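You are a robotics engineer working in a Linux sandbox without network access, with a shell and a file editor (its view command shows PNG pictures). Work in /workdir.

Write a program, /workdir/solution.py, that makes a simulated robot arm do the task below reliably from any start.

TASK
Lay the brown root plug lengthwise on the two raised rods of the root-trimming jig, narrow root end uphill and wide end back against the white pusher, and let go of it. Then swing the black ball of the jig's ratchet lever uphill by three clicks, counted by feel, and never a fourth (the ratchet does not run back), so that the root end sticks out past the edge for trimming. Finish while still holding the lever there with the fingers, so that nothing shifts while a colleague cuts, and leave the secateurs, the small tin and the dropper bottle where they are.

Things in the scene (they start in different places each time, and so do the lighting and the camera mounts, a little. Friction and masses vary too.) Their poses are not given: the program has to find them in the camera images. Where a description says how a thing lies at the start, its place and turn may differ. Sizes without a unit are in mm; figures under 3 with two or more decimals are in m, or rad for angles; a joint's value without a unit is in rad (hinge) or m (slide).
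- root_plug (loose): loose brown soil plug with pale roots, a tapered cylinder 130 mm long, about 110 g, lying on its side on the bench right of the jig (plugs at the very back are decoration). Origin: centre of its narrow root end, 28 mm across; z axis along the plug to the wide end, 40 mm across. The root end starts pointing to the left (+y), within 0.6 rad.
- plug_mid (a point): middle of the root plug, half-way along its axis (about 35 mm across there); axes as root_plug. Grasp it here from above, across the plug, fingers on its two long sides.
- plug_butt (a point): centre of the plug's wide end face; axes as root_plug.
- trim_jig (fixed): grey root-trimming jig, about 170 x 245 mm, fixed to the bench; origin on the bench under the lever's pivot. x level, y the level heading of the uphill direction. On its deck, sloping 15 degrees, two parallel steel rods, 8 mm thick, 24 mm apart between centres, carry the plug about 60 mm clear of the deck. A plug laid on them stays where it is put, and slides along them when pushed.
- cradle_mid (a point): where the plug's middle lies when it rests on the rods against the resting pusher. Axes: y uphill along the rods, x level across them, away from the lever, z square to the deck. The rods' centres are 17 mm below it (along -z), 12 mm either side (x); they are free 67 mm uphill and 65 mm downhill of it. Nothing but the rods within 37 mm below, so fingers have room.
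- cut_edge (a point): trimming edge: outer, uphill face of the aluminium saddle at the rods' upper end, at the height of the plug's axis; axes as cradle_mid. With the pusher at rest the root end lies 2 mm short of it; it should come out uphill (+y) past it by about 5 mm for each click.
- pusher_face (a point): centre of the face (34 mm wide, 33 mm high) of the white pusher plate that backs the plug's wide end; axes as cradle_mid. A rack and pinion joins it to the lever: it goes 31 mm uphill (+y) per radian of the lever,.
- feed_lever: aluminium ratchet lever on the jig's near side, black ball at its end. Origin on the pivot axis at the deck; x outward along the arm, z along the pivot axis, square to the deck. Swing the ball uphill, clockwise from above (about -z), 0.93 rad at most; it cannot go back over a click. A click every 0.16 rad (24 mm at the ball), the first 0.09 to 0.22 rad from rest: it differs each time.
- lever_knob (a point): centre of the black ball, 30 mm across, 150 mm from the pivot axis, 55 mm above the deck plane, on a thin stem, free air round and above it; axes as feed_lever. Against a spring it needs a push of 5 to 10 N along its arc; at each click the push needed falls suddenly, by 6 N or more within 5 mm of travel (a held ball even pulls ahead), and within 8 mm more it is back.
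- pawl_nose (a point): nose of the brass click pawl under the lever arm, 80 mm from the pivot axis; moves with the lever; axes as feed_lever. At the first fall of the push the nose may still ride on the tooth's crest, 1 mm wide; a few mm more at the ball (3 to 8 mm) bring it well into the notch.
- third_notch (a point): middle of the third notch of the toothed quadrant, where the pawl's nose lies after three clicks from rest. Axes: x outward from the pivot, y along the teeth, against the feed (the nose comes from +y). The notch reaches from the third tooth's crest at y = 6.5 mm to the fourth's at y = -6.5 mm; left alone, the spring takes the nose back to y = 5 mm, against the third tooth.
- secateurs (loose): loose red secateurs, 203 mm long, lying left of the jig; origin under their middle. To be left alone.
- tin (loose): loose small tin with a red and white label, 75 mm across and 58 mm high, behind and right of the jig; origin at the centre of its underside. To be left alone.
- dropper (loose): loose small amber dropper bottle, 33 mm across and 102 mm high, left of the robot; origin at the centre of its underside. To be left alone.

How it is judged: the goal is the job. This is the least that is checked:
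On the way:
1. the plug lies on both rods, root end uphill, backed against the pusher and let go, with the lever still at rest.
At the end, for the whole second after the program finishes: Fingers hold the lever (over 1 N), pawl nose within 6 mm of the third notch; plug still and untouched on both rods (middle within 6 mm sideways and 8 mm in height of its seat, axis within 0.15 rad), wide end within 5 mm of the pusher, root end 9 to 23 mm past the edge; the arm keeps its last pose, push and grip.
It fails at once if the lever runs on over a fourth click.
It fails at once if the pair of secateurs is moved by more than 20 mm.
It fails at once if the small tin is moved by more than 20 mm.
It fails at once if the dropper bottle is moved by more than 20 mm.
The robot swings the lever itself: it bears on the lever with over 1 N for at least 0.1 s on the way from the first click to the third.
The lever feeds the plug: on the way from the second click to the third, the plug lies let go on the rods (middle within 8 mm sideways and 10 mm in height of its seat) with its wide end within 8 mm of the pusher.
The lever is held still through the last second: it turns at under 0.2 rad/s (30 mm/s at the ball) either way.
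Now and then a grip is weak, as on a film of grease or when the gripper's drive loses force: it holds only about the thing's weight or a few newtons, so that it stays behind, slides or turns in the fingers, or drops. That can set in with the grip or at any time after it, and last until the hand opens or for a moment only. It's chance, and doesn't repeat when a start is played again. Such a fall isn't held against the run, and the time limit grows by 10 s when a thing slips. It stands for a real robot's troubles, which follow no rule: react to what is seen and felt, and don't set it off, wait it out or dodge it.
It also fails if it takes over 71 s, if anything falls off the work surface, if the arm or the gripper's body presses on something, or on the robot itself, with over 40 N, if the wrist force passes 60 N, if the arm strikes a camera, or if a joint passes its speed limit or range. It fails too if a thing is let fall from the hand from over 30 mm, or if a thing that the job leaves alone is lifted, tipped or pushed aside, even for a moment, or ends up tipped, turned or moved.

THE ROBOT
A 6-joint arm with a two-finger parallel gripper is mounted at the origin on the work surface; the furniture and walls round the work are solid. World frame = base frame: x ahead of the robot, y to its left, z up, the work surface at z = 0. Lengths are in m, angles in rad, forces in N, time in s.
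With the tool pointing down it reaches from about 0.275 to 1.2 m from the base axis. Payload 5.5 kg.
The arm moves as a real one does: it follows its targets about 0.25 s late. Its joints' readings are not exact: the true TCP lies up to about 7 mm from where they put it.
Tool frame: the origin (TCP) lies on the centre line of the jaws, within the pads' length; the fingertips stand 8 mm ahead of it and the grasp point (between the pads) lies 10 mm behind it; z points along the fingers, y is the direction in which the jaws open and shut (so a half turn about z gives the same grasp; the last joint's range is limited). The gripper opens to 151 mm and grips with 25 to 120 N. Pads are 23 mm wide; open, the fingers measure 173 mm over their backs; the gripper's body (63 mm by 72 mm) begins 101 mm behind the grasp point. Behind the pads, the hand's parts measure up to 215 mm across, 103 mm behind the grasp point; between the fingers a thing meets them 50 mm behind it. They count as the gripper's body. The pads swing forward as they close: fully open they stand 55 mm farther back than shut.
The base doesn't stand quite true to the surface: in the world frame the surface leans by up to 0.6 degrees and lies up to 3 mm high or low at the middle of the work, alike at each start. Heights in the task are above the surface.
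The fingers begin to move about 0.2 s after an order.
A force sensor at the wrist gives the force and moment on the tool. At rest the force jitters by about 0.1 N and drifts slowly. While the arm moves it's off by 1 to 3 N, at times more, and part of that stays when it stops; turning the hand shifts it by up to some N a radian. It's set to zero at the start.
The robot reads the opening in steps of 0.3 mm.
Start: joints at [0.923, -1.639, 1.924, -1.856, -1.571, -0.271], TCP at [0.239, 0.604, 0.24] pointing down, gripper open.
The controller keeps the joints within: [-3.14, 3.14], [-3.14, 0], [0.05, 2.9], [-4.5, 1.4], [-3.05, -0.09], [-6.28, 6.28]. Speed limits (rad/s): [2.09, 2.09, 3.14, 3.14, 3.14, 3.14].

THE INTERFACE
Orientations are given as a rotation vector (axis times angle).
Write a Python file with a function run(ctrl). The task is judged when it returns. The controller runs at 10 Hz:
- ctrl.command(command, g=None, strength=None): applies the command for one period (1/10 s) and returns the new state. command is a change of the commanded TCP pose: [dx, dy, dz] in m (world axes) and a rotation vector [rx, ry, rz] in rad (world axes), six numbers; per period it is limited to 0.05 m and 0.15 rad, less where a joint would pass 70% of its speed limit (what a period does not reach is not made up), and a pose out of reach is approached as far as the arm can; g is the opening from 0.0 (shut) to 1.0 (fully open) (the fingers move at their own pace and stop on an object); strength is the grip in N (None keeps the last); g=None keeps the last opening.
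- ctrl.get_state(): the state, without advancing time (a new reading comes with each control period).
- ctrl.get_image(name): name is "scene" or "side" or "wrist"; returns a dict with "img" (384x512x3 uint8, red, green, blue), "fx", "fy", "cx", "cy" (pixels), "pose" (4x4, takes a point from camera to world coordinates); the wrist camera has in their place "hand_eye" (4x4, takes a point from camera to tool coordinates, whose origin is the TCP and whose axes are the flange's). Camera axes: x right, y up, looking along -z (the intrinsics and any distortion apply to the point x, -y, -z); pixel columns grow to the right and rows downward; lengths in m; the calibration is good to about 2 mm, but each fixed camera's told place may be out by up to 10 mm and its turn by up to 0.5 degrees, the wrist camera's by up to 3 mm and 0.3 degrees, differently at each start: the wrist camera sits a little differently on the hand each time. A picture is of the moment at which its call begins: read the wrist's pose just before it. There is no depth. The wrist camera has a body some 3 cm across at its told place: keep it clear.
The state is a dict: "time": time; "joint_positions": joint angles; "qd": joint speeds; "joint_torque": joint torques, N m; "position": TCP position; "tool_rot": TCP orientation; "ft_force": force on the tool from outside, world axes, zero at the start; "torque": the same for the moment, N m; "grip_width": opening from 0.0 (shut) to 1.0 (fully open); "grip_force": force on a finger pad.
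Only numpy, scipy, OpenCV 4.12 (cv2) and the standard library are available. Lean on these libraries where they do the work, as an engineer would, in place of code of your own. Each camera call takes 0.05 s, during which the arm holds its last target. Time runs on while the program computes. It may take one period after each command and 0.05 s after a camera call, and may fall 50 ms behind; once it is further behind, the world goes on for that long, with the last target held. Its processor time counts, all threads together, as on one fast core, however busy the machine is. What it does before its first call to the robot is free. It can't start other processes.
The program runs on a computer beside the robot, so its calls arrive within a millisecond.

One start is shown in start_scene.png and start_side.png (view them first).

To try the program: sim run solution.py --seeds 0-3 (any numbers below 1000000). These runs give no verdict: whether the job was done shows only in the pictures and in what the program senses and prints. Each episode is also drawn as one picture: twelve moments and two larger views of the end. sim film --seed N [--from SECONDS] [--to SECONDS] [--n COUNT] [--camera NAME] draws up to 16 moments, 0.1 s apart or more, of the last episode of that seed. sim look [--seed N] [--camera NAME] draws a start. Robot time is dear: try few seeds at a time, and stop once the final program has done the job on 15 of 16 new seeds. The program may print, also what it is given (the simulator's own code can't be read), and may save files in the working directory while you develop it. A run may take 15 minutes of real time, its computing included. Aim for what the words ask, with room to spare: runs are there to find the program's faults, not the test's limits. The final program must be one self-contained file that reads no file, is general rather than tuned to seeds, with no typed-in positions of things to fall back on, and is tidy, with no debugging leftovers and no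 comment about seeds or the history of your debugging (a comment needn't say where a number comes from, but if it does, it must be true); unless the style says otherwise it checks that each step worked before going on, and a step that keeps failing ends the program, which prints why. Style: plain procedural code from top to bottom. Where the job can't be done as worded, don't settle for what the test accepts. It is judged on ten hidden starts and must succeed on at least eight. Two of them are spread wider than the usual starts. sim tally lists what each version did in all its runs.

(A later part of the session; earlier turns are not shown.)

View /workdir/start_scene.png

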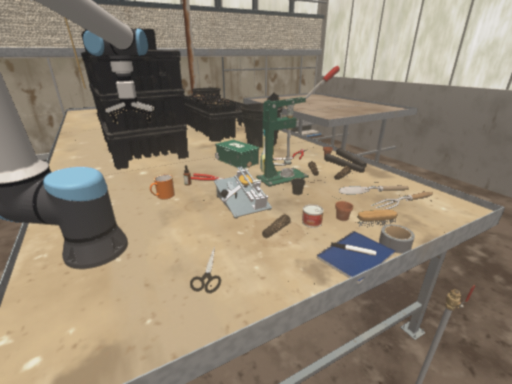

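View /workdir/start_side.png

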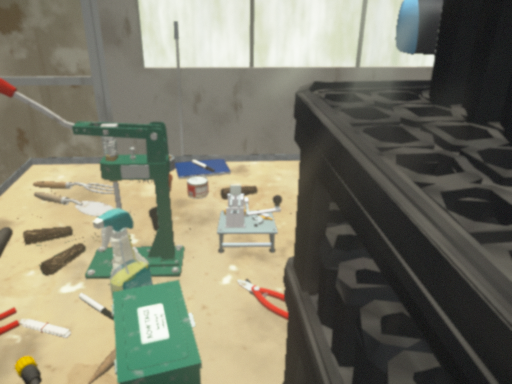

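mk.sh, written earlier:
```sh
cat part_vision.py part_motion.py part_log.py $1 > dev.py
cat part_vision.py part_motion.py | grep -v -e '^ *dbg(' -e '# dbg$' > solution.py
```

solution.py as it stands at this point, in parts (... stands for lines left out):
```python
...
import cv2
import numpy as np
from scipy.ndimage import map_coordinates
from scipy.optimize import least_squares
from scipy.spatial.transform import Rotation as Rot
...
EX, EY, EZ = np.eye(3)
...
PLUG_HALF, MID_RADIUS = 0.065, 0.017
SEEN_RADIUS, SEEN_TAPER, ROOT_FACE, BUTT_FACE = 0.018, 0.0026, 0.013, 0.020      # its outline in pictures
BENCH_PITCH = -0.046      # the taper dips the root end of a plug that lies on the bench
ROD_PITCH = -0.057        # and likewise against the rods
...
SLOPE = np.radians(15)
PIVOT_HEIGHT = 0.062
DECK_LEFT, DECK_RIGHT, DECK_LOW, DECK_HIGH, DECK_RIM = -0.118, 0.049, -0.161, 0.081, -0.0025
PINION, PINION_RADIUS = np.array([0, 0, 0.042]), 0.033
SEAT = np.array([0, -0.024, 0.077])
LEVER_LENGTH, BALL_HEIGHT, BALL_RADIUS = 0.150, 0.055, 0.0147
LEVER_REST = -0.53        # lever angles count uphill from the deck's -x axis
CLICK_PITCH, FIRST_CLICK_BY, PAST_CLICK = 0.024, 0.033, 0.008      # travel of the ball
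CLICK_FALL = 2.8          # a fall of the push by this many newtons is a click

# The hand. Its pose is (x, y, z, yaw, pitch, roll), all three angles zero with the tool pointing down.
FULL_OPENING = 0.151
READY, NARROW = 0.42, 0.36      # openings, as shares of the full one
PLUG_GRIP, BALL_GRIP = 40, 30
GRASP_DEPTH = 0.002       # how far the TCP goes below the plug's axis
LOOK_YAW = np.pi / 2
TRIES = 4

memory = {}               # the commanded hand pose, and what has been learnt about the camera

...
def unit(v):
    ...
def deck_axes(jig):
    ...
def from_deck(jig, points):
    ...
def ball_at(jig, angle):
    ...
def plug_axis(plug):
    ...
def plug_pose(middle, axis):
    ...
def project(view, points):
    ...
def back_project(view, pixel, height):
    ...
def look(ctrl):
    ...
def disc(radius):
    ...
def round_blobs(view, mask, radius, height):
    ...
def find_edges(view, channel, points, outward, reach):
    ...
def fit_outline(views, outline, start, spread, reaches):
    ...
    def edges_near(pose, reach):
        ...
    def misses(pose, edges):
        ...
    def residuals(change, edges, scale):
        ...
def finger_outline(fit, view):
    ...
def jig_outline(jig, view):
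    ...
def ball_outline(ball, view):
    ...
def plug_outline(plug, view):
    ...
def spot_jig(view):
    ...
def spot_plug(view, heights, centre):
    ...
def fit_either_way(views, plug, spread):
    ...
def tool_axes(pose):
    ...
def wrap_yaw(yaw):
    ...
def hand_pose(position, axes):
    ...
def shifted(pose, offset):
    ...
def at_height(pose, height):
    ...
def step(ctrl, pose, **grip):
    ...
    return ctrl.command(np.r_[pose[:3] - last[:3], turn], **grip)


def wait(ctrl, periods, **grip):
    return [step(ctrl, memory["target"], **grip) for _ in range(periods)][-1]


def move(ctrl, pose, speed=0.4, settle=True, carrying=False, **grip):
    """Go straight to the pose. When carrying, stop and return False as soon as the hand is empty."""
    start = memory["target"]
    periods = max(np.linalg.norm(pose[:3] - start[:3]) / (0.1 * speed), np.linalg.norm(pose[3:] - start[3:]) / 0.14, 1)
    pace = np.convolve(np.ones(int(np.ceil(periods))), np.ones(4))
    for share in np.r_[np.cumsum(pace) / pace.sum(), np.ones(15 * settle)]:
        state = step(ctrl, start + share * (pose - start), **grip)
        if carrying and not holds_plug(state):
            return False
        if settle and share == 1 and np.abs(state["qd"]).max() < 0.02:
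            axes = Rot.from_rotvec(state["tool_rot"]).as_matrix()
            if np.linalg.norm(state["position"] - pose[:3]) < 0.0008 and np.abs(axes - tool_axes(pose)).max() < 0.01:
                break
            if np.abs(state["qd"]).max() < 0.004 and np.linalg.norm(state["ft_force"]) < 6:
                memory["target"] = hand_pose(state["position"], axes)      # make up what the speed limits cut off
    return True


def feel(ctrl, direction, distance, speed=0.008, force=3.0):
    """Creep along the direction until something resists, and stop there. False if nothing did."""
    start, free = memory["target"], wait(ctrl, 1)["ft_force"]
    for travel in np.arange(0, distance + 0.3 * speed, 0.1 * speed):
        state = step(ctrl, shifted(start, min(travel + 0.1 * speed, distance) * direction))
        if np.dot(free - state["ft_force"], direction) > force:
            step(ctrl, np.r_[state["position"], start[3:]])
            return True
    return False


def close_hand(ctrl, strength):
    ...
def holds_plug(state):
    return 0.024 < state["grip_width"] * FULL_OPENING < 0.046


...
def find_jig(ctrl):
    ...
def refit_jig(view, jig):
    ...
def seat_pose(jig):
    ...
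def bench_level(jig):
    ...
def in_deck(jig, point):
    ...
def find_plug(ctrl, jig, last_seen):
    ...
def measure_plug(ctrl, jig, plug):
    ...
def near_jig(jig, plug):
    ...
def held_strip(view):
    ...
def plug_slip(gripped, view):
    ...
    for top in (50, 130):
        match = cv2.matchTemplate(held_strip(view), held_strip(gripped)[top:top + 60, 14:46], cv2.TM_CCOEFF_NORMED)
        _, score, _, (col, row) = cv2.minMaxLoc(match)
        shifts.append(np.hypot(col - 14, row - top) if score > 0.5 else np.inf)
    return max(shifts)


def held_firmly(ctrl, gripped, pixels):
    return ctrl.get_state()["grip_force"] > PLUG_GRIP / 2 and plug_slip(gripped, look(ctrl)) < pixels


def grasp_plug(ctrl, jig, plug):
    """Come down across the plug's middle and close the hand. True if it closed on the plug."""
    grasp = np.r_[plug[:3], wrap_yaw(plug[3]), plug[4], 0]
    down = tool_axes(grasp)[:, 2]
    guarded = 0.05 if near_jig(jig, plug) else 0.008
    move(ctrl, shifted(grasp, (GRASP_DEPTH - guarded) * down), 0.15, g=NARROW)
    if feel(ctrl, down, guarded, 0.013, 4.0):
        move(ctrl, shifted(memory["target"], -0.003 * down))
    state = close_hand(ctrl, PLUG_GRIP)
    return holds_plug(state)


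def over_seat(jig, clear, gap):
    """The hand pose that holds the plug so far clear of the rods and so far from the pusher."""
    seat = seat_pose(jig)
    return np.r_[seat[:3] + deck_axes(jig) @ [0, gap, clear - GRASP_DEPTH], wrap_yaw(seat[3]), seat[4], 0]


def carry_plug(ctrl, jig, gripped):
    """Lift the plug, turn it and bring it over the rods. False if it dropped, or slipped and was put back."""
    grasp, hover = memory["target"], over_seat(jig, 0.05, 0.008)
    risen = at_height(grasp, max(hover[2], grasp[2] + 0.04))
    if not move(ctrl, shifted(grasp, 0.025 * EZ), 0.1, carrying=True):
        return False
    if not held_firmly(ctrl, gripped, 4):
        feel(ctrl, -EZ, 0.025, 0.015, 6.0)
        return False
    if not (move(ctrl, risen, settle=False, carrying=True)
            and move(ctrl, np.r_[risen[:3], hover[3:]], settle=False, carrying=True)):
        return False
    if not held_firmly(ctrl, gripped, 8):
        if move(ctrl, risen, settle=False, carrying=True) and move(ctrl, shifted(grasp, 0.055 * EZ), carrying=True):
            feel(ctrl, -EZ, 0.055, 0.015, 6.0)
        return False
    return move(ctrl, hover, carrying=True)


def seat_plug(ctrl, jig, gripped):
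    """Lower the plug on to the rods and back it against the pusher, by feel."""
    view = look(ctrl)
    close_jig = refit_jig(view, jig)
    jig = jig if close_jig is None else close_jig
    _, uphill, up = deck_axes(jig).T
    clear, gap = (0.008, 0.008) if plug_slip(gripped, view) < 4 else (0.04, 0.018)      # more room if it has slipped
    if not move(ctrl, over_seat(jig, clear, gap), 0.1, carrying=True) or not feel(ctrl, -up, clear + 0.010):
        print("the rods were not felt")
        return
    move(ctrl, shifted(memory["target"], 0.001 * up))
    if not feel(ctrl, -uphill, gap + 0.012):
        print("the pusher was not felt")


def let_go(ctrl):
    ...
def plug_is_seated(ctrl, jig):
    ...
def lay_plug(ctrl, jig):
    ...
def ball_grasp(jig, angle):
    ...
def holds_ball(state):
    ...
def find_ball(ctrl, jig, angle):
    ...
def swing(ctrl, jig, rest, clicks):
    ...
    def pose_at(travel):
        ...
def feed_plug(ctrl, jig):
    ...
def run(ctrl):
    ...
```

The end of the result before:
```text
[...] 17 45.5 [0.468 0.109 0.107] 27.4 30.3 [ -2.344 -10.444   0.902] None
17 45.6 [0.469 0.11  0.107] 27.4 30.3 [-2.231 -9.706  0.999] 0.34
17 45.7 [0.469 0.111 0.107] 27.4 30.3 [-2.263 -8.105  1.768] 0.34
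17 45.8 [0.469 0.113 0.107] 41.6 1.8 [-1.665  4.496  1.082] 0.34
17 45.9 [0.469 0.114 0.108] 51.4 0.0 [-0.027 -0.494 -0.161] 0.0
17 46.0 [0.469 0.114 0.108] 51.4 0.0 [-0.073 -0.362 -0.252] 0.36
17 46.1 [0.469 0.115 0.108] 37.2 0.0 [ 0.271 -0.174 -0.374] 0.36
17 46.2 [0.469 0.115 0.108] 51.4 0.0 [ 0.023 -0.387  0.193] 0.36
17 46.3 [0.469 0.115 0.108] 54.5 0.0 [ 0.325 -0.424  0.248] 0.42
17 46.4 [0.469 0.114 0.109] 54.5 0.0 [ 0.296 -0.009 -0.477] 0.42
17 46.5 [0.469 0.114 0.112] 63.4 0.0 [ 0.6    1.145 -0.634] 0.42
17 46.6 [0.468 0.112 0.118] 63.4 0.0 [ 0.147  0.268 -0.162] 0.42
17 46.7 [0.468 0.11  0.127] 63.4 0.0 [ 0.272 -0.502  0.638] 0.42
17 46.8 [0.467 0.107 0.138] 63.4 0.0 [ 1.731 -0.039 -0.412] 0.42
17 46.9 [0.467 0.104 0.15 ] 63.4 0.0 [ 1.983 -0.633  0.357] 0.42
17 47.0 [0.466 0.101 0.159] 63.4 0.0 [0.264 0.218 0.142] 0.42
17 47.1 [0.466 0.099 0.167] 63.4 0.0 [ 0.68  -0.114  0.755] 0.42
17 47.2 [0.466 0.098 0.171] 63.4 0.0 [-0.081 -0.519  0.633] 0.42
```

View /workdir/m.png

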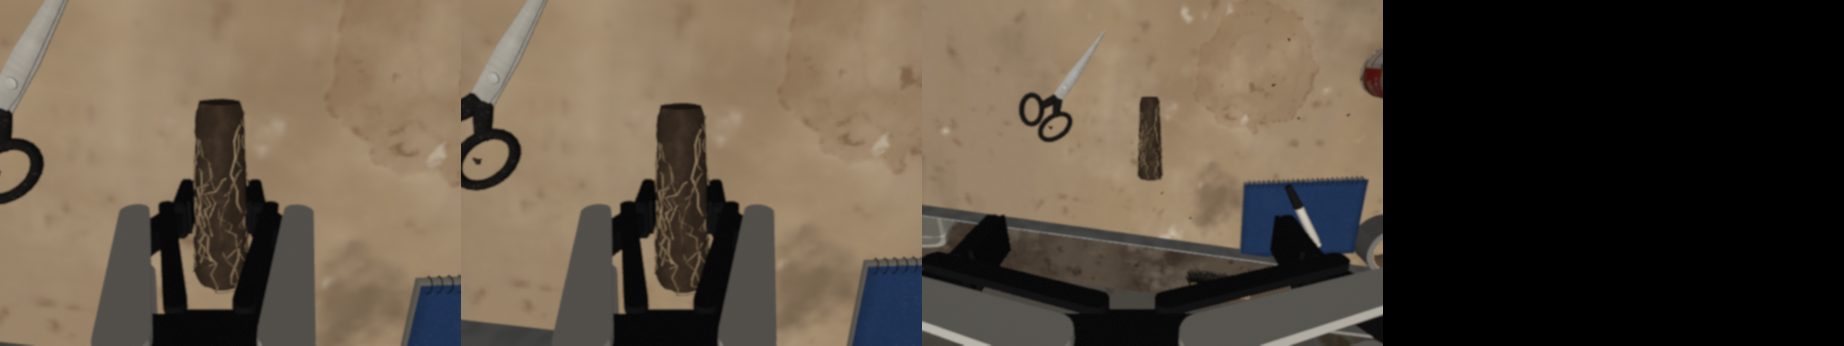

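```bash
cd /workdir; python3 - <<'E'
s=open('part_motion.py').read()
def rep(a,b):
    global s
    assert s.count(a)==1,a
    s=s.replace(a,b)
rep('''settle=True, carrying=False, **grip):
    """Go straight to the pose. When carrying, stop and return False as soon as the hand is empty."""''','''settle=True, so_long_as=None, **grip):
    """Go straight to the pose. Stops and returns False as soon as the state fails the test so_long_as."""''')
rep("if carrying and not holds_plug(state):","if so_long_as and not so_long_as(state):")
rep('''    return 0.024 < state["grip_width"] * FULL_OPENING < 0.046
''','''    return 0.022 < state["grip_width"] * FULL_OPENING < 0.046


def grips_plug(state):
    return holds_plug(state) and state["grip_force"] > PLUG_GRIP / 2
''')
a=s.index("def held_firmly");b=s.index("def grasp_plug")
s=s[:a]+'''def room_for(slip):
    """The extra height to allow under a plug that has slipped by so many pixels."""
    return min(0.0015 * slip, 0.04)


'''+s[b:]
rep('''    state = close_hand(ctrl, PLUG_GRIP)
    dbg("closed", state["grip_width"] * 151, state["grip_force"], state["ft_force"])
    return holds_plug(state)
''','''    state = close_hand(ctrl, PLUG_GRIP)
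    if holds_plug(state) and not grips_plug(state):
        print("the grip on the plug is weak")
        wait(ctrl, 5, g=NARROW)
        state = close_hand(ctrl, PLUG_GRIP)
    dbg("closed", state["grip_width"] * 151, state["grip_force"], state["ft_force"])
    return grips_plug(state)
''')
rep("True if it closed on the plug.","True if it has a firm grip.")
rep("guarded, 0.013, 4.0)","guarded, 0.012)")
a=s.index("def carry_plug");b=s.index("def seat_plug")
s=s[:a]+'''def carry_plug(ctrl, jig, gripped):
    """Lift the plug, turn it and bring it over the rods. False if it dropped, or slipped and was put back."""
    grasp, hover = memory["target"], over_seat(jig, 0.05, 0.008)
    risen = at_height(grasp, max(hover[2], grasp[2] + 0.04))
    for pose, speed in ((shifted(grasp, 0.025 * EZ), 0.1), (risen, 0.4), (np.r_[risen[:3], hover[3:]], 0.4)):
        firm = move(ctrl, pose, speed, settle=False, so_long_as=grips_plug)
        slip = plug_slip(gripped, look(ctrl))
        if not firm or slip > 9:
            put_back(ctrl, grasp, 0.008 + room_for(slip))
            return False
    return move(ctrl, hover, so_long_as=holds_plug)


def put_back(ctrl, grasp, clear):
    """Set the plug down where it was grasped, if it is still in the hand; the last stretch by feel."""
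    height = memory["target"][2]
    clear = min(clear, height - grasp[2])
    if (move(ctrl, at_height(grasp, height), settle=False, so_long_as=holds_plug)
            and move(ctrl, shifted(grasp, clear * EZ), 0.3, so_long_as=holds_plug)):
        feel(ctrl, -EZ, clear, 0.010)


'''+s[b:]
rep('''    clear, gap = (0.008, 0.008) if plug_slip(gripped, view) < 4 else (0.04, 0.018)      # more room if it has slipped
    if not move(ctrl, over_seat(jig, clear, gap), 0.1, carrying=True) or not''','''    room = room_for(plug_slip(gripped, view))
    clear, gap = 0.008 + room, 0.008 + room / 3
    if not move(ctrl, over_seat(jig, clear, gap), 0.1, so_long_as=holds_plug) or not''')
rep("def feel(ctrl, direction, distance, speed=0.008, force=3.0):","def feel(ctrl, direction, distance, speed=0.008):")
rep("direction) > force:","direction) > TOUCH:")
open('part_motion.py','w').write(s)
s=open('part_vision.py').read()
rep("PLUG_GRIP, BALL_GRIP = 40, 30","PLUG_GRIP, BALL_GRIP, TOUCH = 40, 30, 3.0      # newtons")
open('part_vision.py','w').write(s)
E
sh mk.sh; cat solution.py; sed -i 's/in (2,5)/in (3,7)/' hook_s.py; cat part_vision.py part_motion.py part_log.py hook_s.py > dev_s.py; sim run dev_s.py --seeds 18 | sed 's/np.float64//g' | grep -v ' refit '
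```

```text
"""Lay the root plug on the trimming jig, then feed it by three clicks of the ratchet lever."""
import cv2
import numpy as np
from scipy.ndimage import map_coordinates
from scipy.optimize import least_squares
from scipy.spatial.transform import Rotation as Rot

cv2.setNumThreads(1)
EX, EY, EZ = np.eye(3)

# The plug. Its pose is (x, y, z, heading, pitch): its middle, and the way its root end points.
PLUG_HALF, MID_RADIUS = 0.065, 0.017
SEEN_RADIUS, SEEN_TAPER, ROOT_FACE, BUTT_FACE = 0.018, 0.0026, 0.013, 0.020      # its outline in pictures
BENCH_PITCH = -0.046      # the taper dips the root end of a plug that lies on the bench
ROD_PITCH = -0.057        # and likewise against the rods

# The jig, in the deck frame: origin on the pivot at the deck, y uphill, z square to the deck.
# Its pose is (x, y, z, heading, slope, roll, lever angle).
SLOPE = np.radians(15)
PIVOT_HEIGHT = 0.062
DECK_LEFT, DECK_RIGHT, DECK_LOW, DECK_HIGH, DECK_RIM = -0.118, 0.049, -0.161, 0.081, -0.0025
PINION, PINION_RADIUS = np.array([0, 0, 0.042]), 0.033
SEAT = np.array([0, -0.024, 0.077])
LEVER_LENGTH, BALL_HEIGHT, BALL_RADIUS = 0.150, 0.055, 0.0147
LEVER_REST = -0.53        # lever angles count uphill from the deck's -x axis
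CLICK_PITCH, FIRST_CLICK_BY, PAST_CLICK = 0.024, 0.033, 0.008      # travel of the ball
CLICK_FALL = 2.8          # a fall of the push by this many newtons is a click

# The hand. Its pose is (x, y, z, yaw, pitch, roll), all three angles zero with the tool pointing down.
FULL_OPENING = 0.151
READY, NARROW = 0.42, 0.36      # openings, as shares of the full one
PLUG_GRIP, BALL_GRIP, TOUCH = 40, 30, 3.0      # newtons
GRASP_DEPTH = 0.002       # how far the TCP goes below the plug's axis
LOOK_YAW = np.pi / 2
TRIES = 4

memory = {}               # the commanded hand pose, and what has been learnt about the camera


# ---------------------------------------------------------------- geometry

def unit(v):
    return v / np.linalg.norm(v, axis=-1, keepdims=True)


def deck_axes(jig):
    return Rot.from_euler("ZXY", jig[3:6]).as_matrix()


def from_deck(jig, points):
    return jig[:3] + points @ deck_axes(jig).T


def ball_at(jig, angle):
    return from_deck(jig, np.array([-LEVER_LENGTH * np.cos(angle), LEVER_LENGTH * np.sin(angle), BALL_HEIGHT]))


def plug_axis(plug):
    heading, pitch = plug[3:5]
    return np.array([np.cos(heading) * np.cos(pitch), np.sin(heading) * np.cos(pitch), np.sin(pitch)])


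def plug_pose(middle, axis):
    return np.r_[middle, np.arctan2(axis[1], axis[0]), np.arcsin(axis[2])]


def project(view, points):
    c = (points - view["eye"]) @ view["axes"]
    return np.stack([view["cx"] - view["fx"] * c[..., 0] / c[..., 2],
                     view["cy"] + view["fy"] * c[..., 1] / c[..., 2]], axis=-1)


def back_project(view, pixel, height):
    ray = view["axes"] @ [(pixel[0] - view["cx"]) / view["fx"], (view["cy"] - pixel[1]) / view["fy"], -1]
    return view["eye"] + ray * (height - view["eye"][2]) / ray[2]


# ---------------------------------------------------------------- vision

def look(ctrl):
    """A wrist picture with its camera pose, its colours taken relative to the bench's."""
    state = ctrl.get_state()
    shot = ctrl.get_image("wrist")
    tool = Rot.from_rotvec(state["tool_rot"]).as_matrix()
    img = cv2.GaussianBlur(shot["img"].astype(np.float32), (0, 0), 0.7) + 4
    bench = memory.setdefault("bench_colour", np.median(img[:220:4, ::4].reshape(-1, 3), axis=0))
    red, green, blue = cv2.split(img / bench)
    light = (red + green + blue) / 3
    view = {key: shot[key] for key in ("fx", "fy", "cx", "cy")}
    view.update(tcp=state["position"], tool=tool, axes=tool @ shot["hand_eye"][:3, :3],
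                eye=state["position"] + tool @ (shot["hand_eye"][:3, 3] + memory["camera_shift"] * EY),
                light=light, warm=np.log(red / blue), ruddy=np.log(red / green),
                rootless=cv2.morphologyEx(light, cv2.MORPH_OPEN, disc(2)))
    return view


def disc(radius):
    return cv2.getStructuringElement(cv2.MORPH_ELLIPSE, (2 * radius + 1, 2 * radius + 1))


def round_blobs(view, mask, radius, height):
    """Centres of the round patches in the mask that have about the given radius at that height."""
    centres = []
    for contour in cv2.findContours(mask, cv2.RETR_EXTERNAL, cv2.CHAIN_APPROX_SIMPLE)[0]:
        pixel, size = cv2.minEnclosingCircle(contour)
        centre = back_project(view, pixel, height)
        expected = radius * view["fx"] / np.dot(view["eye"] - centre, view["axes"][:, 2])
        if 0.7 < size / expected < 1.4 and cv2.contourArea(cv2.convexHull(contour)) > 0.55 * np.pi * size ** 2:
            centres.append(centre)
    return centres


def find_edges(view, channel, points, outward, reach):
    """Along each outward normal, the pixel within reach at which the channel rises fastest."""
    pixels = project(view, points)
    normals = unit(project(view, points + 1e-3 * outward) - pixels)
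    steps = np.arange(-reach - 1, reach + 1.01, 0.25)
    line = pixels[:, None] + steps[:, None] * normals[:, None]
    profile = map_coordinates(view[channel], [line[..., 1], line[..., 0]], order=1, cval=np.nan)
    rise = np.nan_to_num(profile[:, 8:] - profile[:, :-8])
    best = np.argmax(rise, axis=1)
    found = (rise.max(axis=1) > 0.07) & (best > 0) & (best < rise.shape[1] - 1)
    return pixels + steps[4 + best, None] * normals, normals, found


def fit_outline(views, outline, start, spread, reaches):
    """Fit a pose so that its outline lies on the edges seen; spread is how far it may be from start.

    Returns the pose and the share of the outline that has an edge close by."""
    def edges_near(pose, reach):
        return [[find_edges(view, *part, reach) for part in outline(pose, view)] for view in views]

    def misses(pose, edges):
        return np.concatenate([np.where(found, np.sum((project(view, part[1]) - pixels) * normals, axis=1), np.inf)
                               for view, parts in zip(views, edges)
                               for part, (pixels, normals, found) in zip(outline(pose, view), parts)])

    def residuals(change, edges, scale):
        miss = misses(start + change * spread, edges)
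        return np.r_[scale * np.arctan(miss / scale), change]      # an outlier's pull fades

    change = np.zeros(len(start))
    for reach in reaches:
        change = least_squares(residuals, change, args=(edges_near(start + change * spread, reach), reach / 2),
                               max_nfev=8).x
    pose = start + change * spread
    return pose, np.mean(np.abs(misses(pose, edges_near(pose, 4))) < 1.5)


def finger_outline(fit, view):
    """The inner edges of the fully open fingertips: shifted sideways by fit[0], half apart by fit[1] to fit[2]."""
    sides = np.repeat([-1, 1], 8)[:, None]
    edge = np.linspace((0.0115, fit[1], -0.055), (0.0115, fit[2], -0.064), 8)
    edges = np.vstack([edge * [1, -1, 1], edge]) + fit[0] * EY
    return [("light", view["tcp"] + edges @ view["tool"].T, -sides * view["tool"][:, 1])]


def jig_outline(jig, view):
    """The deck's rim, which is bluer than the bench, and the ball, which is darker than all else."""
    sides = [((DECK_LEFT, DECK_HIGH), (DECK_RIGHT, DECK_HIGH), EY, 14),
             ((DECK_LEFT, DECK_LOW), (DECK_LEFT, DECK_HIGH), -EX, 18),
             ((DECK_RIGHT, DECK_LOW), (DECK_RIGHT, DECK_HIGH), EX, 14),
             ((DECK_LEFT, DECK_LOW), (DECK_LEFT / 2, DECK_LOW), -EY, 8)]
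    rim = np.vstack([np.linspace((*a, DECK_RIM), (*b, DECK_RIM), n + 2)[1:-1] for a, b, _, n in sides])
    outward = np.vstack([np.tile(normal, (n, 1)) for _, _, normal, n in sides])
    return [("warm", from_deck(jig, rim), outward @ deck_axes(jig).T)] + ball_outline(ball_at(jig, jig[6]), view)


def ball_outline(ball, view):
    ray = unit(ball - view["eye"])
    across = unit(np.cross(ray, view["axes"][:, 1]))
    turn = np.linspace(0, 2 * np.pi, 20, endpoint=False)[:, None]
    outward = np.cos(turn) * across + np.sin(turn) * np.cross(ray, across)
    return [("light", ball + BALL_RADIUS * outward, outward)]


def plug_outline(plug, view):
    axis, ray = plug_axis(plug), unit(plug[:3] - view["eye"])
    side = unit(np.cross(axis, ray))
    up = np.cross(axis, side)
    along = np.linspace(-0.85, 0.85, 14)[:, None]
    centres = plug[:3] + PLUG_HALF * along * axis
    radii = SEEN_RADIUS - SEEN_TAPER * along
    points = [centres + radii * side, centres - radii * side]
    outward = [np.tile(side, (14, 1)), np.tile(-side, (14, 1))]
    across = np.linspace(-0.6, 0.6, 6)[:, None]
    for sign, radius in ((1, ROOT_FACE), (-1, BUTT_FACE)):
        end = plug[:3] + sign * PLUG_HALF * axis
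        bulge = up * np.sign(sign * np.dot(axis, view["eye"] - end) * np.dot(up, end - view["eye"]))
        points.append(end + radius * (across * side + np.sqrt(1 - across ** 2) * bulge))
        outward.append(np.tile(sign * axis, (6, 1)))
    return [("rootless", np.vstack(points), np.vstack(outward))]


def spot_jig(view):
    """The jig's rough pose from its brass pinion and black ball, or None."""
    brass = ((view["warm"] > 0.3) & (view["ruddy"] < 0.4 * view["warm"]) & (view["light"] > 0.7)).astype(np.uint8)
    brass = cv2.morphologyEx(cv2.morphologyEx(brass, cv2.MORPH_OPEN, disc(2)), cv2.MORPH_CLOSE, disc(7))
    black = cv2.morphologyEx((view["light"] < 0.55).astype(np.uint8), cv2.MORPH_OPEN, disc(6))
    level = np.array([0, 0, PIVOT_HEIGHT, 0, SLOPE, 0, LEVER_REST])
    pinion, ball = from_deck(level, PINION), ball_at(level, LEVER_REST)
    arm = ball - pinion
    for seen_pinion in round_blobs(view, brass, PINION_RADIUS, pinion[2]):
        for seen_ball in round_blobs(view, black, BALL_RADIUS, ball[2]):
            seen = seen_ball - seen_pinion
            if abs(np.linalg.norm(seen) - np.linalg.norm(arm)) < 0.02:
                jig = level.copy()
                jig[3] = np.angle(complex(*seen[:2]) / complex(*arm[:2]))
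                jig[:3] += seen_ball - ball_at(jig, LEVER_REST)
                return jig
    return None


def spot_plug(view, heights, centre):
    """The best plug-shaped patch of brown round centre, tried at each height, or None."""
    brown = (view["rootless"] < 0.68) & (view["warm"] > -0.3) & (np.abs(view["ruddy"] - 0.05) < 0.25)
    brown[285:] = brown[222:, :112] = brown[222:, 372:] = False      # the open hand
    cell, half = 0.005, 64
    u, v = np.mgrid[-20:21, -20:21][::-1] * cell
    best, best_share = None, 0.55
    for height in heights:
        grid = np.mgrid[-half:half, -half:half][::-1] * cell
        places = np.dstack([centre[0] + grid[0], centre[1] + grid[1], np.full_like(grid[0], height)])
        plan = cv2.remap(brown.astype(np.float32), project(view, places).astype(np.float32), None, cv2.INTER_LINEAR)
        headings = np.linspace(0, np.pi, 24, endpoint=False)
        scores = []
        for heading in headings:
            along = np.abs(u * np.cos(heading) + v * np.sin(heading)) - PLUG_HALF
            beyond = np.maximum(along, np.abs(v * np.cos(heading) - u * np.sin(heading)) - MID_RADIUS)
            inside, around = beyond < 0, (beyond > 0.003) & (beyond < 0.018)
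            scores.append(cv2.filter2D(plan, -1, (inside / inside.sum() - around / around.sum()).astype(np.float32)))
        k, row, col = np.unravel_index(np.argmax(scores), np.shape(scores))
        if scores[k][row, col] < 0.45:
            continue
        plug, share = fit_either_way([view], np.r_[places[row, col], headings[k], BENCH_PITCH],
                                     np.array([0.02, 0.02, 0.005, 0.3, 0.05]))
        if share > best_share:
            best, best_share = plug, share
    return best


def fit_either_way(views, plug, spread):
    """Fit the plug one way round, then the other, then the first again; the taper shows which is right."""
    fits = []
    for _ in range(3):
        fits.append(fit_outline(views, plug_outline, plug, spread, (10, 6, 3)))
        plug = np.r_[fits[-1][0][:3], fits[-1][0][3] + np.pi, 2 * BENCH_PITCH - fits[-1][0][4]]
    return max(fits, key=lambda fit: fit[1])


# ---------------------------------------------------------------- motion

def tool_axes(pose):
    return Rot.from_euler("ZYX", [pose[3], -pose[4], pose[5] + np.pi]).as_matrix()


def wrap_yaw(yaw):
    """Keep the yaw within half a turn of the looking yaw, and so the last joint within its range."""
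    return (yaw - LOOK_YAW + np.pi) % (2 * np.pi) + LOOK_YAW - np.pi


def hand_pose(position, axes):
    yaw, pitch, roll = Rot.from_matrix(axes * [1, -1, -1]).as_euler("ZYX")
    return np.r_[position, wrap_yaw(yaw), -pitch, roll]


def shifted(pose, offset):
    return np.r_[pose[:3] + offset, pose[3:]]


def at_height(pose, height):
    return np.r_[pose[:2], height, pose[3:]]


def step(ctrl, pose, **grip):
    """Command the pose for one period."""
    last = memory["target"]
    memory["target"] = np.array(pose)
    turn = Rot.from_matrix(tool_axes(pose) @ tool_axes(last).T).as_rotvec()
    return ctrl.command(np.r_[pose[:3] - last[:3], turn], **grip)


def wait(ctrl, periods, **grip):
    return [step(ctrl, memory["target"], **grip) for _ in range(periods)][-1]


def move(ctrl, pose, speed=0.4, settle=True, so_long_as=None, **grip):
    """Go straight to the pose. Stops and returns False as soon as the state fails the test so_long_as."""
    start = memory["target"]
    periods = max(np.linalg.norm(pose[:3] - start[:3]) / (0.1 * speed), np.linalg.norm(pose[3:] - start[3:]) / 0.14, 1)
    pace = np.convolve(np.ones(int(np.ceil(periods))), np.ones(4))
    for share in np.r_[np.cumsum(pace) / pace.sum(), np.ones(15 * settle)]:
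        state = step(ctrl, start + share * (pose - start), **grip)
        if so_long_as and not so_long_as(state):
            return False
        if settle and share == 1 and np.abs(state["qd"]).max() < 0.02:
            axes = Rot.from_rotvec(state["tool_rot"]).as_matrix()
            if np.linalg.norm(state["position"] - pose[:3]) < 0.0008 and np.abs(axes - tool_axes(pose)).max() < 0.01:
                break
            if np.abs(state["qd"]).max() < 0.004 and np.linalg.norm(state["ft_force"]) < 6:
                memory["target"] = hand_pose(state["position"], axes)      # make up what the speed limits cut off
    return True


def feel(ctrl, direction, distance, speed=0.008):
    """Creep along the direction until something resists, and stop there. False if nothing did."""
    start, free = memory["target"], wait(ctrl, 1)["ft_force"]
    for travel in np.arange(0, distance + 0.3 * speed, 0.1 * speed):
        state = step(ctrl, shifted(start, min(travel + 0.1 * speed, distance) * direction))
        if np.dot(free - state["ft_force"], direction) > TOUCH:
            step(ctrl, np.r_[state["position"], start[3:]])
            return True
    return False


def close_hand(ctrl, strength):
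    state = wait(ctrl, 5, g=0.0, strength=strength)
    for _ in range(5):
        last, state = state, wait(ctrl, 1)
        if abs(state["grip_width"] - last["grip_width"]) < 0.003:
< truncated lines 321-326 >
....046


def grips_plug(state):
    return holds_plug(state) and state["grip_force"] > PLUG_GRIP / 2


# ---------------------------------------------------------------- the jig

def find_jig(ctrl):
    """Search the bench ahead of the robot for the jig, and return its pose."""
    for x, y in ((0.55, 0.11), (0.55, -0.02), (0.50, 0.25), (0.55, -0.15)):
        move(ctrl, np.array([x, y, 0.32, LOOK_YAW, 0, 0]), g=1.0)
        view = look(ctrl)
        fingers, share = fit_outline([view], finger_outline, np.array([0, 0.073, 0.069]), np.full(3, 0.01), (12, 5, 3))
        if share > 0.7 and abs(fingers[0]) < 0.006:      # the fingers show where the camera really sits, sideways
            memory["camera_shift"] -= fingers[0]
            view["eye"] -= fingers[0] * view["tool"][:, 1]
        jig = spot_jig(view)
        if jig is not None:
            jig, share = fit_outline([view], jig_outline, jig, np.array([0.02, 0.02, 0.01, 0.1, 0.004, 0.004, 0.05]),
                                     (10, 5, 3))
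            if share > 0.65:
                return jig
    raise RuntimeError("the jig is not to be seen")


def refit_jig(view, jig):
    """The jig as seen from close by, which cancels the arm's errors at the present pose; None if it fits badly."""
    fit, share = fit_outline([view], jig_outline, jig, np.array([0.004, 0.004, 0.002, 0.01, 0.001, 0.001, 0.05]),
                             (12, 6, 3))
    return fit if share > 0.4 else None


def seat_pose(jig):
    """The pose of a plug that lies on the rods against the resting pusher."""
    return plug_pose(from_deck(jig, SEAT), deck_axes(jig)[:, 1]) + [0, 0, 0, 0, ROD_PITCH]


def bench_level(jig):
    return jig[2] - PIVOT_HEIGHT


def in_deck(jig, point):
    return (point - jig[:3]) @ deck_axes(jig)


# ---------------------------------------------------------------- the plug

def find_plug(ctrl, jig, last_seen):
    """Search where the plug was last seen, then right of the jig and round it, and return its pose."""
    seat = from_deck(jig, SEAT)[:2]
    searches = [(seat + offset, LOOK_YAW) for offset in ((-0.08, -0.33), (-0.08, -0.05), (-0.08, -0.48), (-0.2, 0.1))]
    heights = bench_level(jig) + MID_RADIUS + np.array([0.0] if last_seen is None else [0.0, 0.04, 0.08, 0.115])
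    if last_seen is not None:
        searches.insert(0, (last_seen[:2], memory["target"][3]))
    for centre, yaw in searches:
        move(ctrl, np.r_[centre + 0.04 * np.array([np.cos(yaw), np.sin(yaw)]), 0.33, yaw, 0, 0], g=1.0)
        plug = spot_plug(look(ctrl), heights, centre)
        if plug is not None:
            plug = measure_plug(ctrl, jig, plug)
        if plug is not None:
            return plug
    raise RuntimeError("the plug is not to be seen")


def measure_plug(ctrl, jig, plug):
    """Measure the plug from two close views, ending above it with the hand ready; None if it fits badly."""
    for _ in range(2):
        above = np.r_[plug[:3], wrap_yaw(plug[3]), 0, 0]
        aside = tool_axes(above)[:, 1] * -np.sign(tool_axes(above)[0, 1] or 1)      # towards the robot
        move(ctrl, at_height(shifted(above, 0.06 * aside), max(plug[2] + 0.12, 0.19)), g=1.0)
        views = [look(ctrl)]
        move(ctrl, at_height(above, max(plug[2] + 0.07, 0.17 if near_jig(jig, plug) else 0)), 0.25, g=READY)
        views.append(look(ctrl))
        plug, share = fit_either_way(views, plug, np.array([0.02, 0.02, 0.02, 0.3, 0.2]))
        if share < 0.55:
            return None
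        if abs(plug[2] - bench_level(jig) - MID_RADIUS) < 0.008 and abs(plug[4] - BENCH_PITCH) < 0.12:
            lying = np.r_[plug[:2], bench_level(jig) + MID_RADIUS, plug[3], BENCH_PITCH]
            plug = fit_outline(views[1:], plug_outline, lying, np.array([0.01, 0.01, 0.0003, 0.1, 0.002]), (6, 3))[0]
        if np.cos(plug[3] - above[3]) > 0.9:
            break
    return plug


def near_jig(jig, plug):
    x, y, _ = in_deck(jig, plug[:3])
    return DECK_LEFT - 0.06 < x < DECK_RIGHT + 0.06 and DECK_LOW - 0.09 < y < DECK_HIGH + 0.06


def held_strip(view):
    """The strip of the wrist picture that a held plug fills."""
    col, row = np.round(project(view, view["tcp"])).astype(int)
    return view["light"][row - 115:row + 115, col - 30:col + 30]


def plug_slip(gripped, view):
    """By how many pixels the pattern of the plug's roots has moved in the hand since it was gripped."""
    shifts = []
    for top in (50, 130):
        match = cv2.matchTemplate(held_strip(view), held_strip(gripped)[top:top + 60, 14:46], cv2.TM_CCOEFF_NORMED)
        _, score, _, (col, row) = cv2.minMaxLoc(match)
        shifts.append(np.hypot(col - 14, row - top) if score > 0.5 else np.inf)
    return max(shifts)


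def room_for(slip):
    """The extra height to allow under a plug that has slipped by so many pixels."""
    return min(0.0015 * slip, 0.04)


def grasp_plug(ctrl, jig, plug):
    """Come down across the plug's middle and close the hand. True if it has a firm grip."""
    grasp = np.r_[plug[:3], wrap_yaw(plug[3]), plug[4], 0]
    down = tool_axes(grasp)[:, 2]
    guarded = 0.05 if near_jig(jig, plug) else 0.008
    move(ctrl, shifted(grasp, (GRASP_DEPTH - guarded) * down), 0.15, g=NARROW)
    if feel(ctrl, down, guarded, 0.012):
        move(ctrl, shifted(memory["target"], -0.003 * down))
    state = close_hand(ctrl, PLUG_GRIP)
    if holds_plug(state) and not grips_plug(state):
        print("the grip on the plug is weak")
        wait(ctrl, 5, g=NARROW)
        state = close_hand(ctrl, PLUG_GRIP)
    return grips_plug(state)


def over_seat(jig, clear, gap):
    """The hand pose that holds the plug so far clear of the rods and so far from the pusher."""
    seat = seat_pose(jig)
    return np.r_[seat[:3] + deck_axes(jig) @ [0, gap, clear - GRASP_DEPTH], wrap_yaw(seat[3]), seat[4], 0]


def carry_plug(ctrl, jig, gripped):
    """Lift the plug, turn it and bring it over the rods. False if it dropped, or slipped and was put back."""
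    grasp, hover = memory["target"], over_seat(jig, 0.05, 0.008)
    risen = at_height(grasp, max(hover[2], grasp[2] + 0.04))
    for pose, speed in ((shifted(grasp, 0.025 * EZ), 0.1), (risen, 0.4), (np.r_[risen[:3], hover[3:]], 0.4)):
        firm = move(ctrl, pose, speed, settle=False, so_long_as=grips_plug)
        slip = plug_slip(gripped, look(ctrl))
        if not firm or slip > 9:
            put_back(ctrl, grasp, 0.008 + room_for(slip))
            return False
    return move(ctrl, hover, so_long_as=holds_plug)


def put_back(ctrl, grasp, clear):
    """Set the plug down where it was grasped, if it is still in the hand; the last stretch by feel."""
    height = memory["target"][2]
    clear = min(clear, height - grasp[2])
    if (move(ctrl, at_height(grasp, height), settle=False, so_long_as=holds_plug)
            and move(ctrl, shifted(grasp, clear * EZ), 0.3, so_long_as=holds_plug)):
        feel(ctrl, -EZ, clear, 0.010)


def seat_plug(ctrl, jig, gripped):
    """Lower the plug on to the rods and back it against the pusher, by feel."""
    view = look(ctrl)
    close_jig = refit_jig(view, jig)
    jig = jig if close_jig is None else close_jig
    _, uphill, up = deck_axes(jig).T
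    room = room_for(plug_slip(gripped, view))
    clear, gap = 0.008 + room, 0.008 + room / 3
    if not move(ctrl, over_seat(jig, clear, gap), 0.1, so_long_as=holds_plug) or not feel(ctrl, -up, clear + 0.010):
        print("the rods were not felt")
        return
    move(ctrl, shifted(memory["target"], 0.001 * up))
    if not feel(ctrl, -uphill, gap + 0.012):
        print("the pusher was not felt")


def let_go(ctrl):
    """Open the hand and draw it back along the fingers."""
    wait(ctrl, 4, g=NARROW)
    move(ctrl, shifted(memory["target"], -0.07 * tool_axes(memory["target"])[:, 2]), 0.15, g=READY)


def plug_is_seated(ctrl, jig):
    """Seen from above the rods: does the plug lie on them, root end uphill, against the pusher?"""
    view = look(ctrl)
    jig = refit_jig(view, jig)
    if jig is None:
        return False
    seat = seat_pose(jig)
    plug, share = fit_either_way([view], seat, np.array([0.005, 0.005, 0.0003, 0.1, 0.003]))
    aside, gap, _ = in_deck(jig, plug[:3]) - SEAT
    return share > 0.6 and abs(aside) < 0.004 and abs(gap) < 0.0035 and np.cos(plug[3] - seat[3]) > np.cos(0.08)


def lay_plug(ctrl, jig):
    last_seen = None
    for _ in range(TRIES):
        plug = find_plug(ctrl, jig, last_seen)
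        gripped = look(ctrl) if grasp_plug(ctrl, jig, plug) else None
        carried = gripped is not None and carry_plug(ctrl, jig, gripped)
        if carried:
            seat_plug(ctrl, jig, gripped)
        last_seen = ctrl.get_state()["position"]
        let_go(ctrl)
        if carried and plug_is_seated(ctrl, jig):
            return
        print("the plug does not lie right on the rods" if carried else "the plug was missed, slipped or dropped")
        move(ctrl, at_height(memory["target"], max(0.19, memory["target"][2])), settle=False)
    raise RuntimeError("the plug could not be laid on the rods")


# ---------------------------------------------------------------- the lever

def ball_grasp(jig, angle):
    """The hand pose for the ball: square to the deck, x towards the pivot, one finger behind the ball."""
    inward, down = deck_axes(jig) @ [np.cos(angle), -np.sin(angle), 0], -deck_axes(jig)[:, 2]
    return hand_pose(ball_at(jig, angle) + 0.008 * down, np.c_[inward, np.cross(down, inward), down])


def holds_ball(state):
    return 0.024 < state["grip_width"] * FULL_OPENING < 0.031 and state["grip_force"] > BALL_GRIP / 2


def find_ball(ctrl, jig, angle):
    """From above the lever, the jig's pose with the lever's angle, sought up to a click either way; or None."""
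    move(ctrl, shifted(ball_grasp(jig, angle), 0.07 * deck_axes(jig)[:, 2]), g=READY)
    view = look(ctrl)
    for turn in (0, 0.08, -0.08, 0.16, -0.16):
        seen = refit_jig(view, np.r_[jig[:6], angle + turn])
        if seen is not None and fit_outline([view], ball_outline, ball_at(seen, seen[6]), 0.001, (3,))[1] > 0.7:
            return seen
    return None


def swing(ctrl, jig, rest, clicks):
    """Grip the ball and swing it on until just past the third click, noting each click's travel in clicks.

    Returns False, with the ball still in the fingers, if the grip gives or a click fails to come."""
    def pose_at(travel):
        return shifted(ball_grasp(jig, rest + travel / LEVER_LENGTH), give)

    give = np.zeros(3)
    start = travel = (jig[6] - rest) * LEVER_LENGTH + 0.0015      # a little ahead, so as not to press the lever back
    move(ctrl, pose_at(travel), 0.12)
    free = wait(ctrl, 1)["ft_force"]
    state = close_hand(ctrl, BALL_GRIP)
    pushes, still = [], 0
    while holds_ball(state):
        axes = tool_axes(memory["target"])
        force = (state["ft_force"] - free) @ axes
        reached = travel - np.dot(state["position"] - memory["target"][:3], axes[:, 1])
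        if reached > start + 0.001:
            pushes.append(force[1])
        fall = sorted(pushes[-13:])[-2] - max(pushes[-2:]) if len(pushes) > 3 else 0
        if len(clicks) < 3:
            if fall > CLICK_FALL and reached > (clicks[-1] + CLICK_PITCH - 0.008 if clicks else 0.008):
                clicks.append(reached)
            elif reached > (clicks[-1] + CLICK_PITCH if clicks else FIRST_CLICK_BY) + 0.008:
                print("a click failed to come")
                return False
        goal = clicks[2] + PAST_CLICK if len(clicks) == 3 else np.inf
        still = still + 1 if travel >= goal else 0
        if still > 7:
            return True
        travel = max(travel, min(travel + 0.0009, goal))
        if not still:      # yield to whatever force is not along the arc
            strain = np.clip(force - np.clip(force, -2, 2), -10, 10) * [1, 0, 1]
            give += 1.5e-5 * axes @ strain
        state = step(ctrl, pose_at(travel))
    print("the grip on the ball gave")
    return False


def feed_plug(ctrl, jig):
    """Swing the lever by three clicks and keep hold of it. Returns the ball's travel at each click."""
    rest, clicks = jig[6], []
    for _ in range(TRIES):
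        seen = find_ball(ctrl, jig, rest + (clicks[-1] if clicks else 0) / LEVER_LENGTH)
        if seen is None:
            print("the ball is not to be seen")
            continue
        # A lever that was let go rests at its last click, which corrects the count after a poor grip.
        travel = (seen[6] - rest) * LEVER_LENGTH
        clicks = [click for click in clicks if click < travel + 0.007]
        if travel > (clicks[-1] + CLICK_PITCH / 2 if clicks else 0.008):
            clicks.append(travel)
        if swing(ctrl, seen, rest, clicks):
            return clicks
        let_go(ctrl)
    raise RuntimeError("the lever could not be swung by three clicks")


def run(ctrl):
    state = ctrl.get_state()
    memory.clear()
    memory.update(camera_shift=0.0, target=hand_pose(state["position"], Rot.from_rotvec(state["tool_rot"]).as_matrix()))
    try:
        jig = find_jig(ctrl)
        lay_plug(ctrl, jig)
        clicks = feed_plug(ctrl, jig)
    except RuntimeError as error:
        print("stopped:", error)
        return
    print("done: holding the lever; clicks at", ", ".join(f"{1000 * click:.0f}" for click in clicks), "mm of travel")
seed 18: ran (58.18 s, 0.63 s of it while the program computed)
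  peaks (forces smoothed over 0.04 s; joint_speed as a share of its limit): {'wrist_N': 18.38, 'joint_speed': 0.36}
  printed:
    [2.4] jig [ 0.6208  0.1077  0.0663 -0.2148  0.2599  0.0003 -0.5337] 0.9459 [0.0019 0.0734 0.0694]
    [4.2] spot [ 0.4318 -0.3275  0.0222  1.7219 -0.0486]
    [7.2] measure [ 0.4336 -0.3283  0.0232  1.7253 -0.0429] 0.9875 0.0189 [-0.09   -0.4613  0.078 ]
    [10.3] closed 34.9213 38.8674 [-4.081   6.2834 14.9224]
    [11.0]   slip 0.9974 0 0
    [11.0]   slip 0.9979 0 0
    [11.7]   slip 0.9972 0 0
    [11.7]   slip 0.9977 0 0
    [12.5]   slip 0.9963 0 0
    [12.5]   slip 0.9973 0 0
    the plug was missed, slipped or dropped
    [22.4] spot [ 0.4321 -0.3285  0.0202  1.7207 -0.0464]
    [25.6] measure [ 0.4328 -0.3283  0.0235  1.7256 -0.0405] 0.9875 0.0191 [-0.0908 -0.4614  0.0783]
    [28.7] closed 34.9213 38.8613 [-3.7139  6.3175 14.7487]
    [29.4]   slip 0.9981 0 0
    [29.4]   slip 0.9978 0 0
    [30.1]   slip 0.9983 0 0
    [30.1]   slip 0.9976 0 0
    [30.9]   slip 0.9982 0 0
    [30.9]   slip 0.9972 0 0
    [32.9]   slip 0.9963 0 0
    [32.9]   slip 0.9942 0 0
    [39.2] rods [-0.      0.0179 -0.0029]
    [42.3] pusher [-0.      0.0003 -0.002 ]
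    [44.0] seated -0.0006 0.0009 [-0.0004  0.001   0.      0.0026 -0.0002] 0.925
    [45.8] lever -0.0006 []
    [47.9] ball 27.3783 29.4483 [-4.7839  8.1149 -6.1461]
    [56.7] end 0.0728 [-0.4784 10.655  -2.3954] [(0.015998523538910243), (0.04225138513818637), (0.06561321567020716)]
    done: holding the lever; clicks at 16, 42, 66 mm of travel
    log 18
seed 18 drawn, picture: /workdir/pics/film_25_18.png
1 run
```

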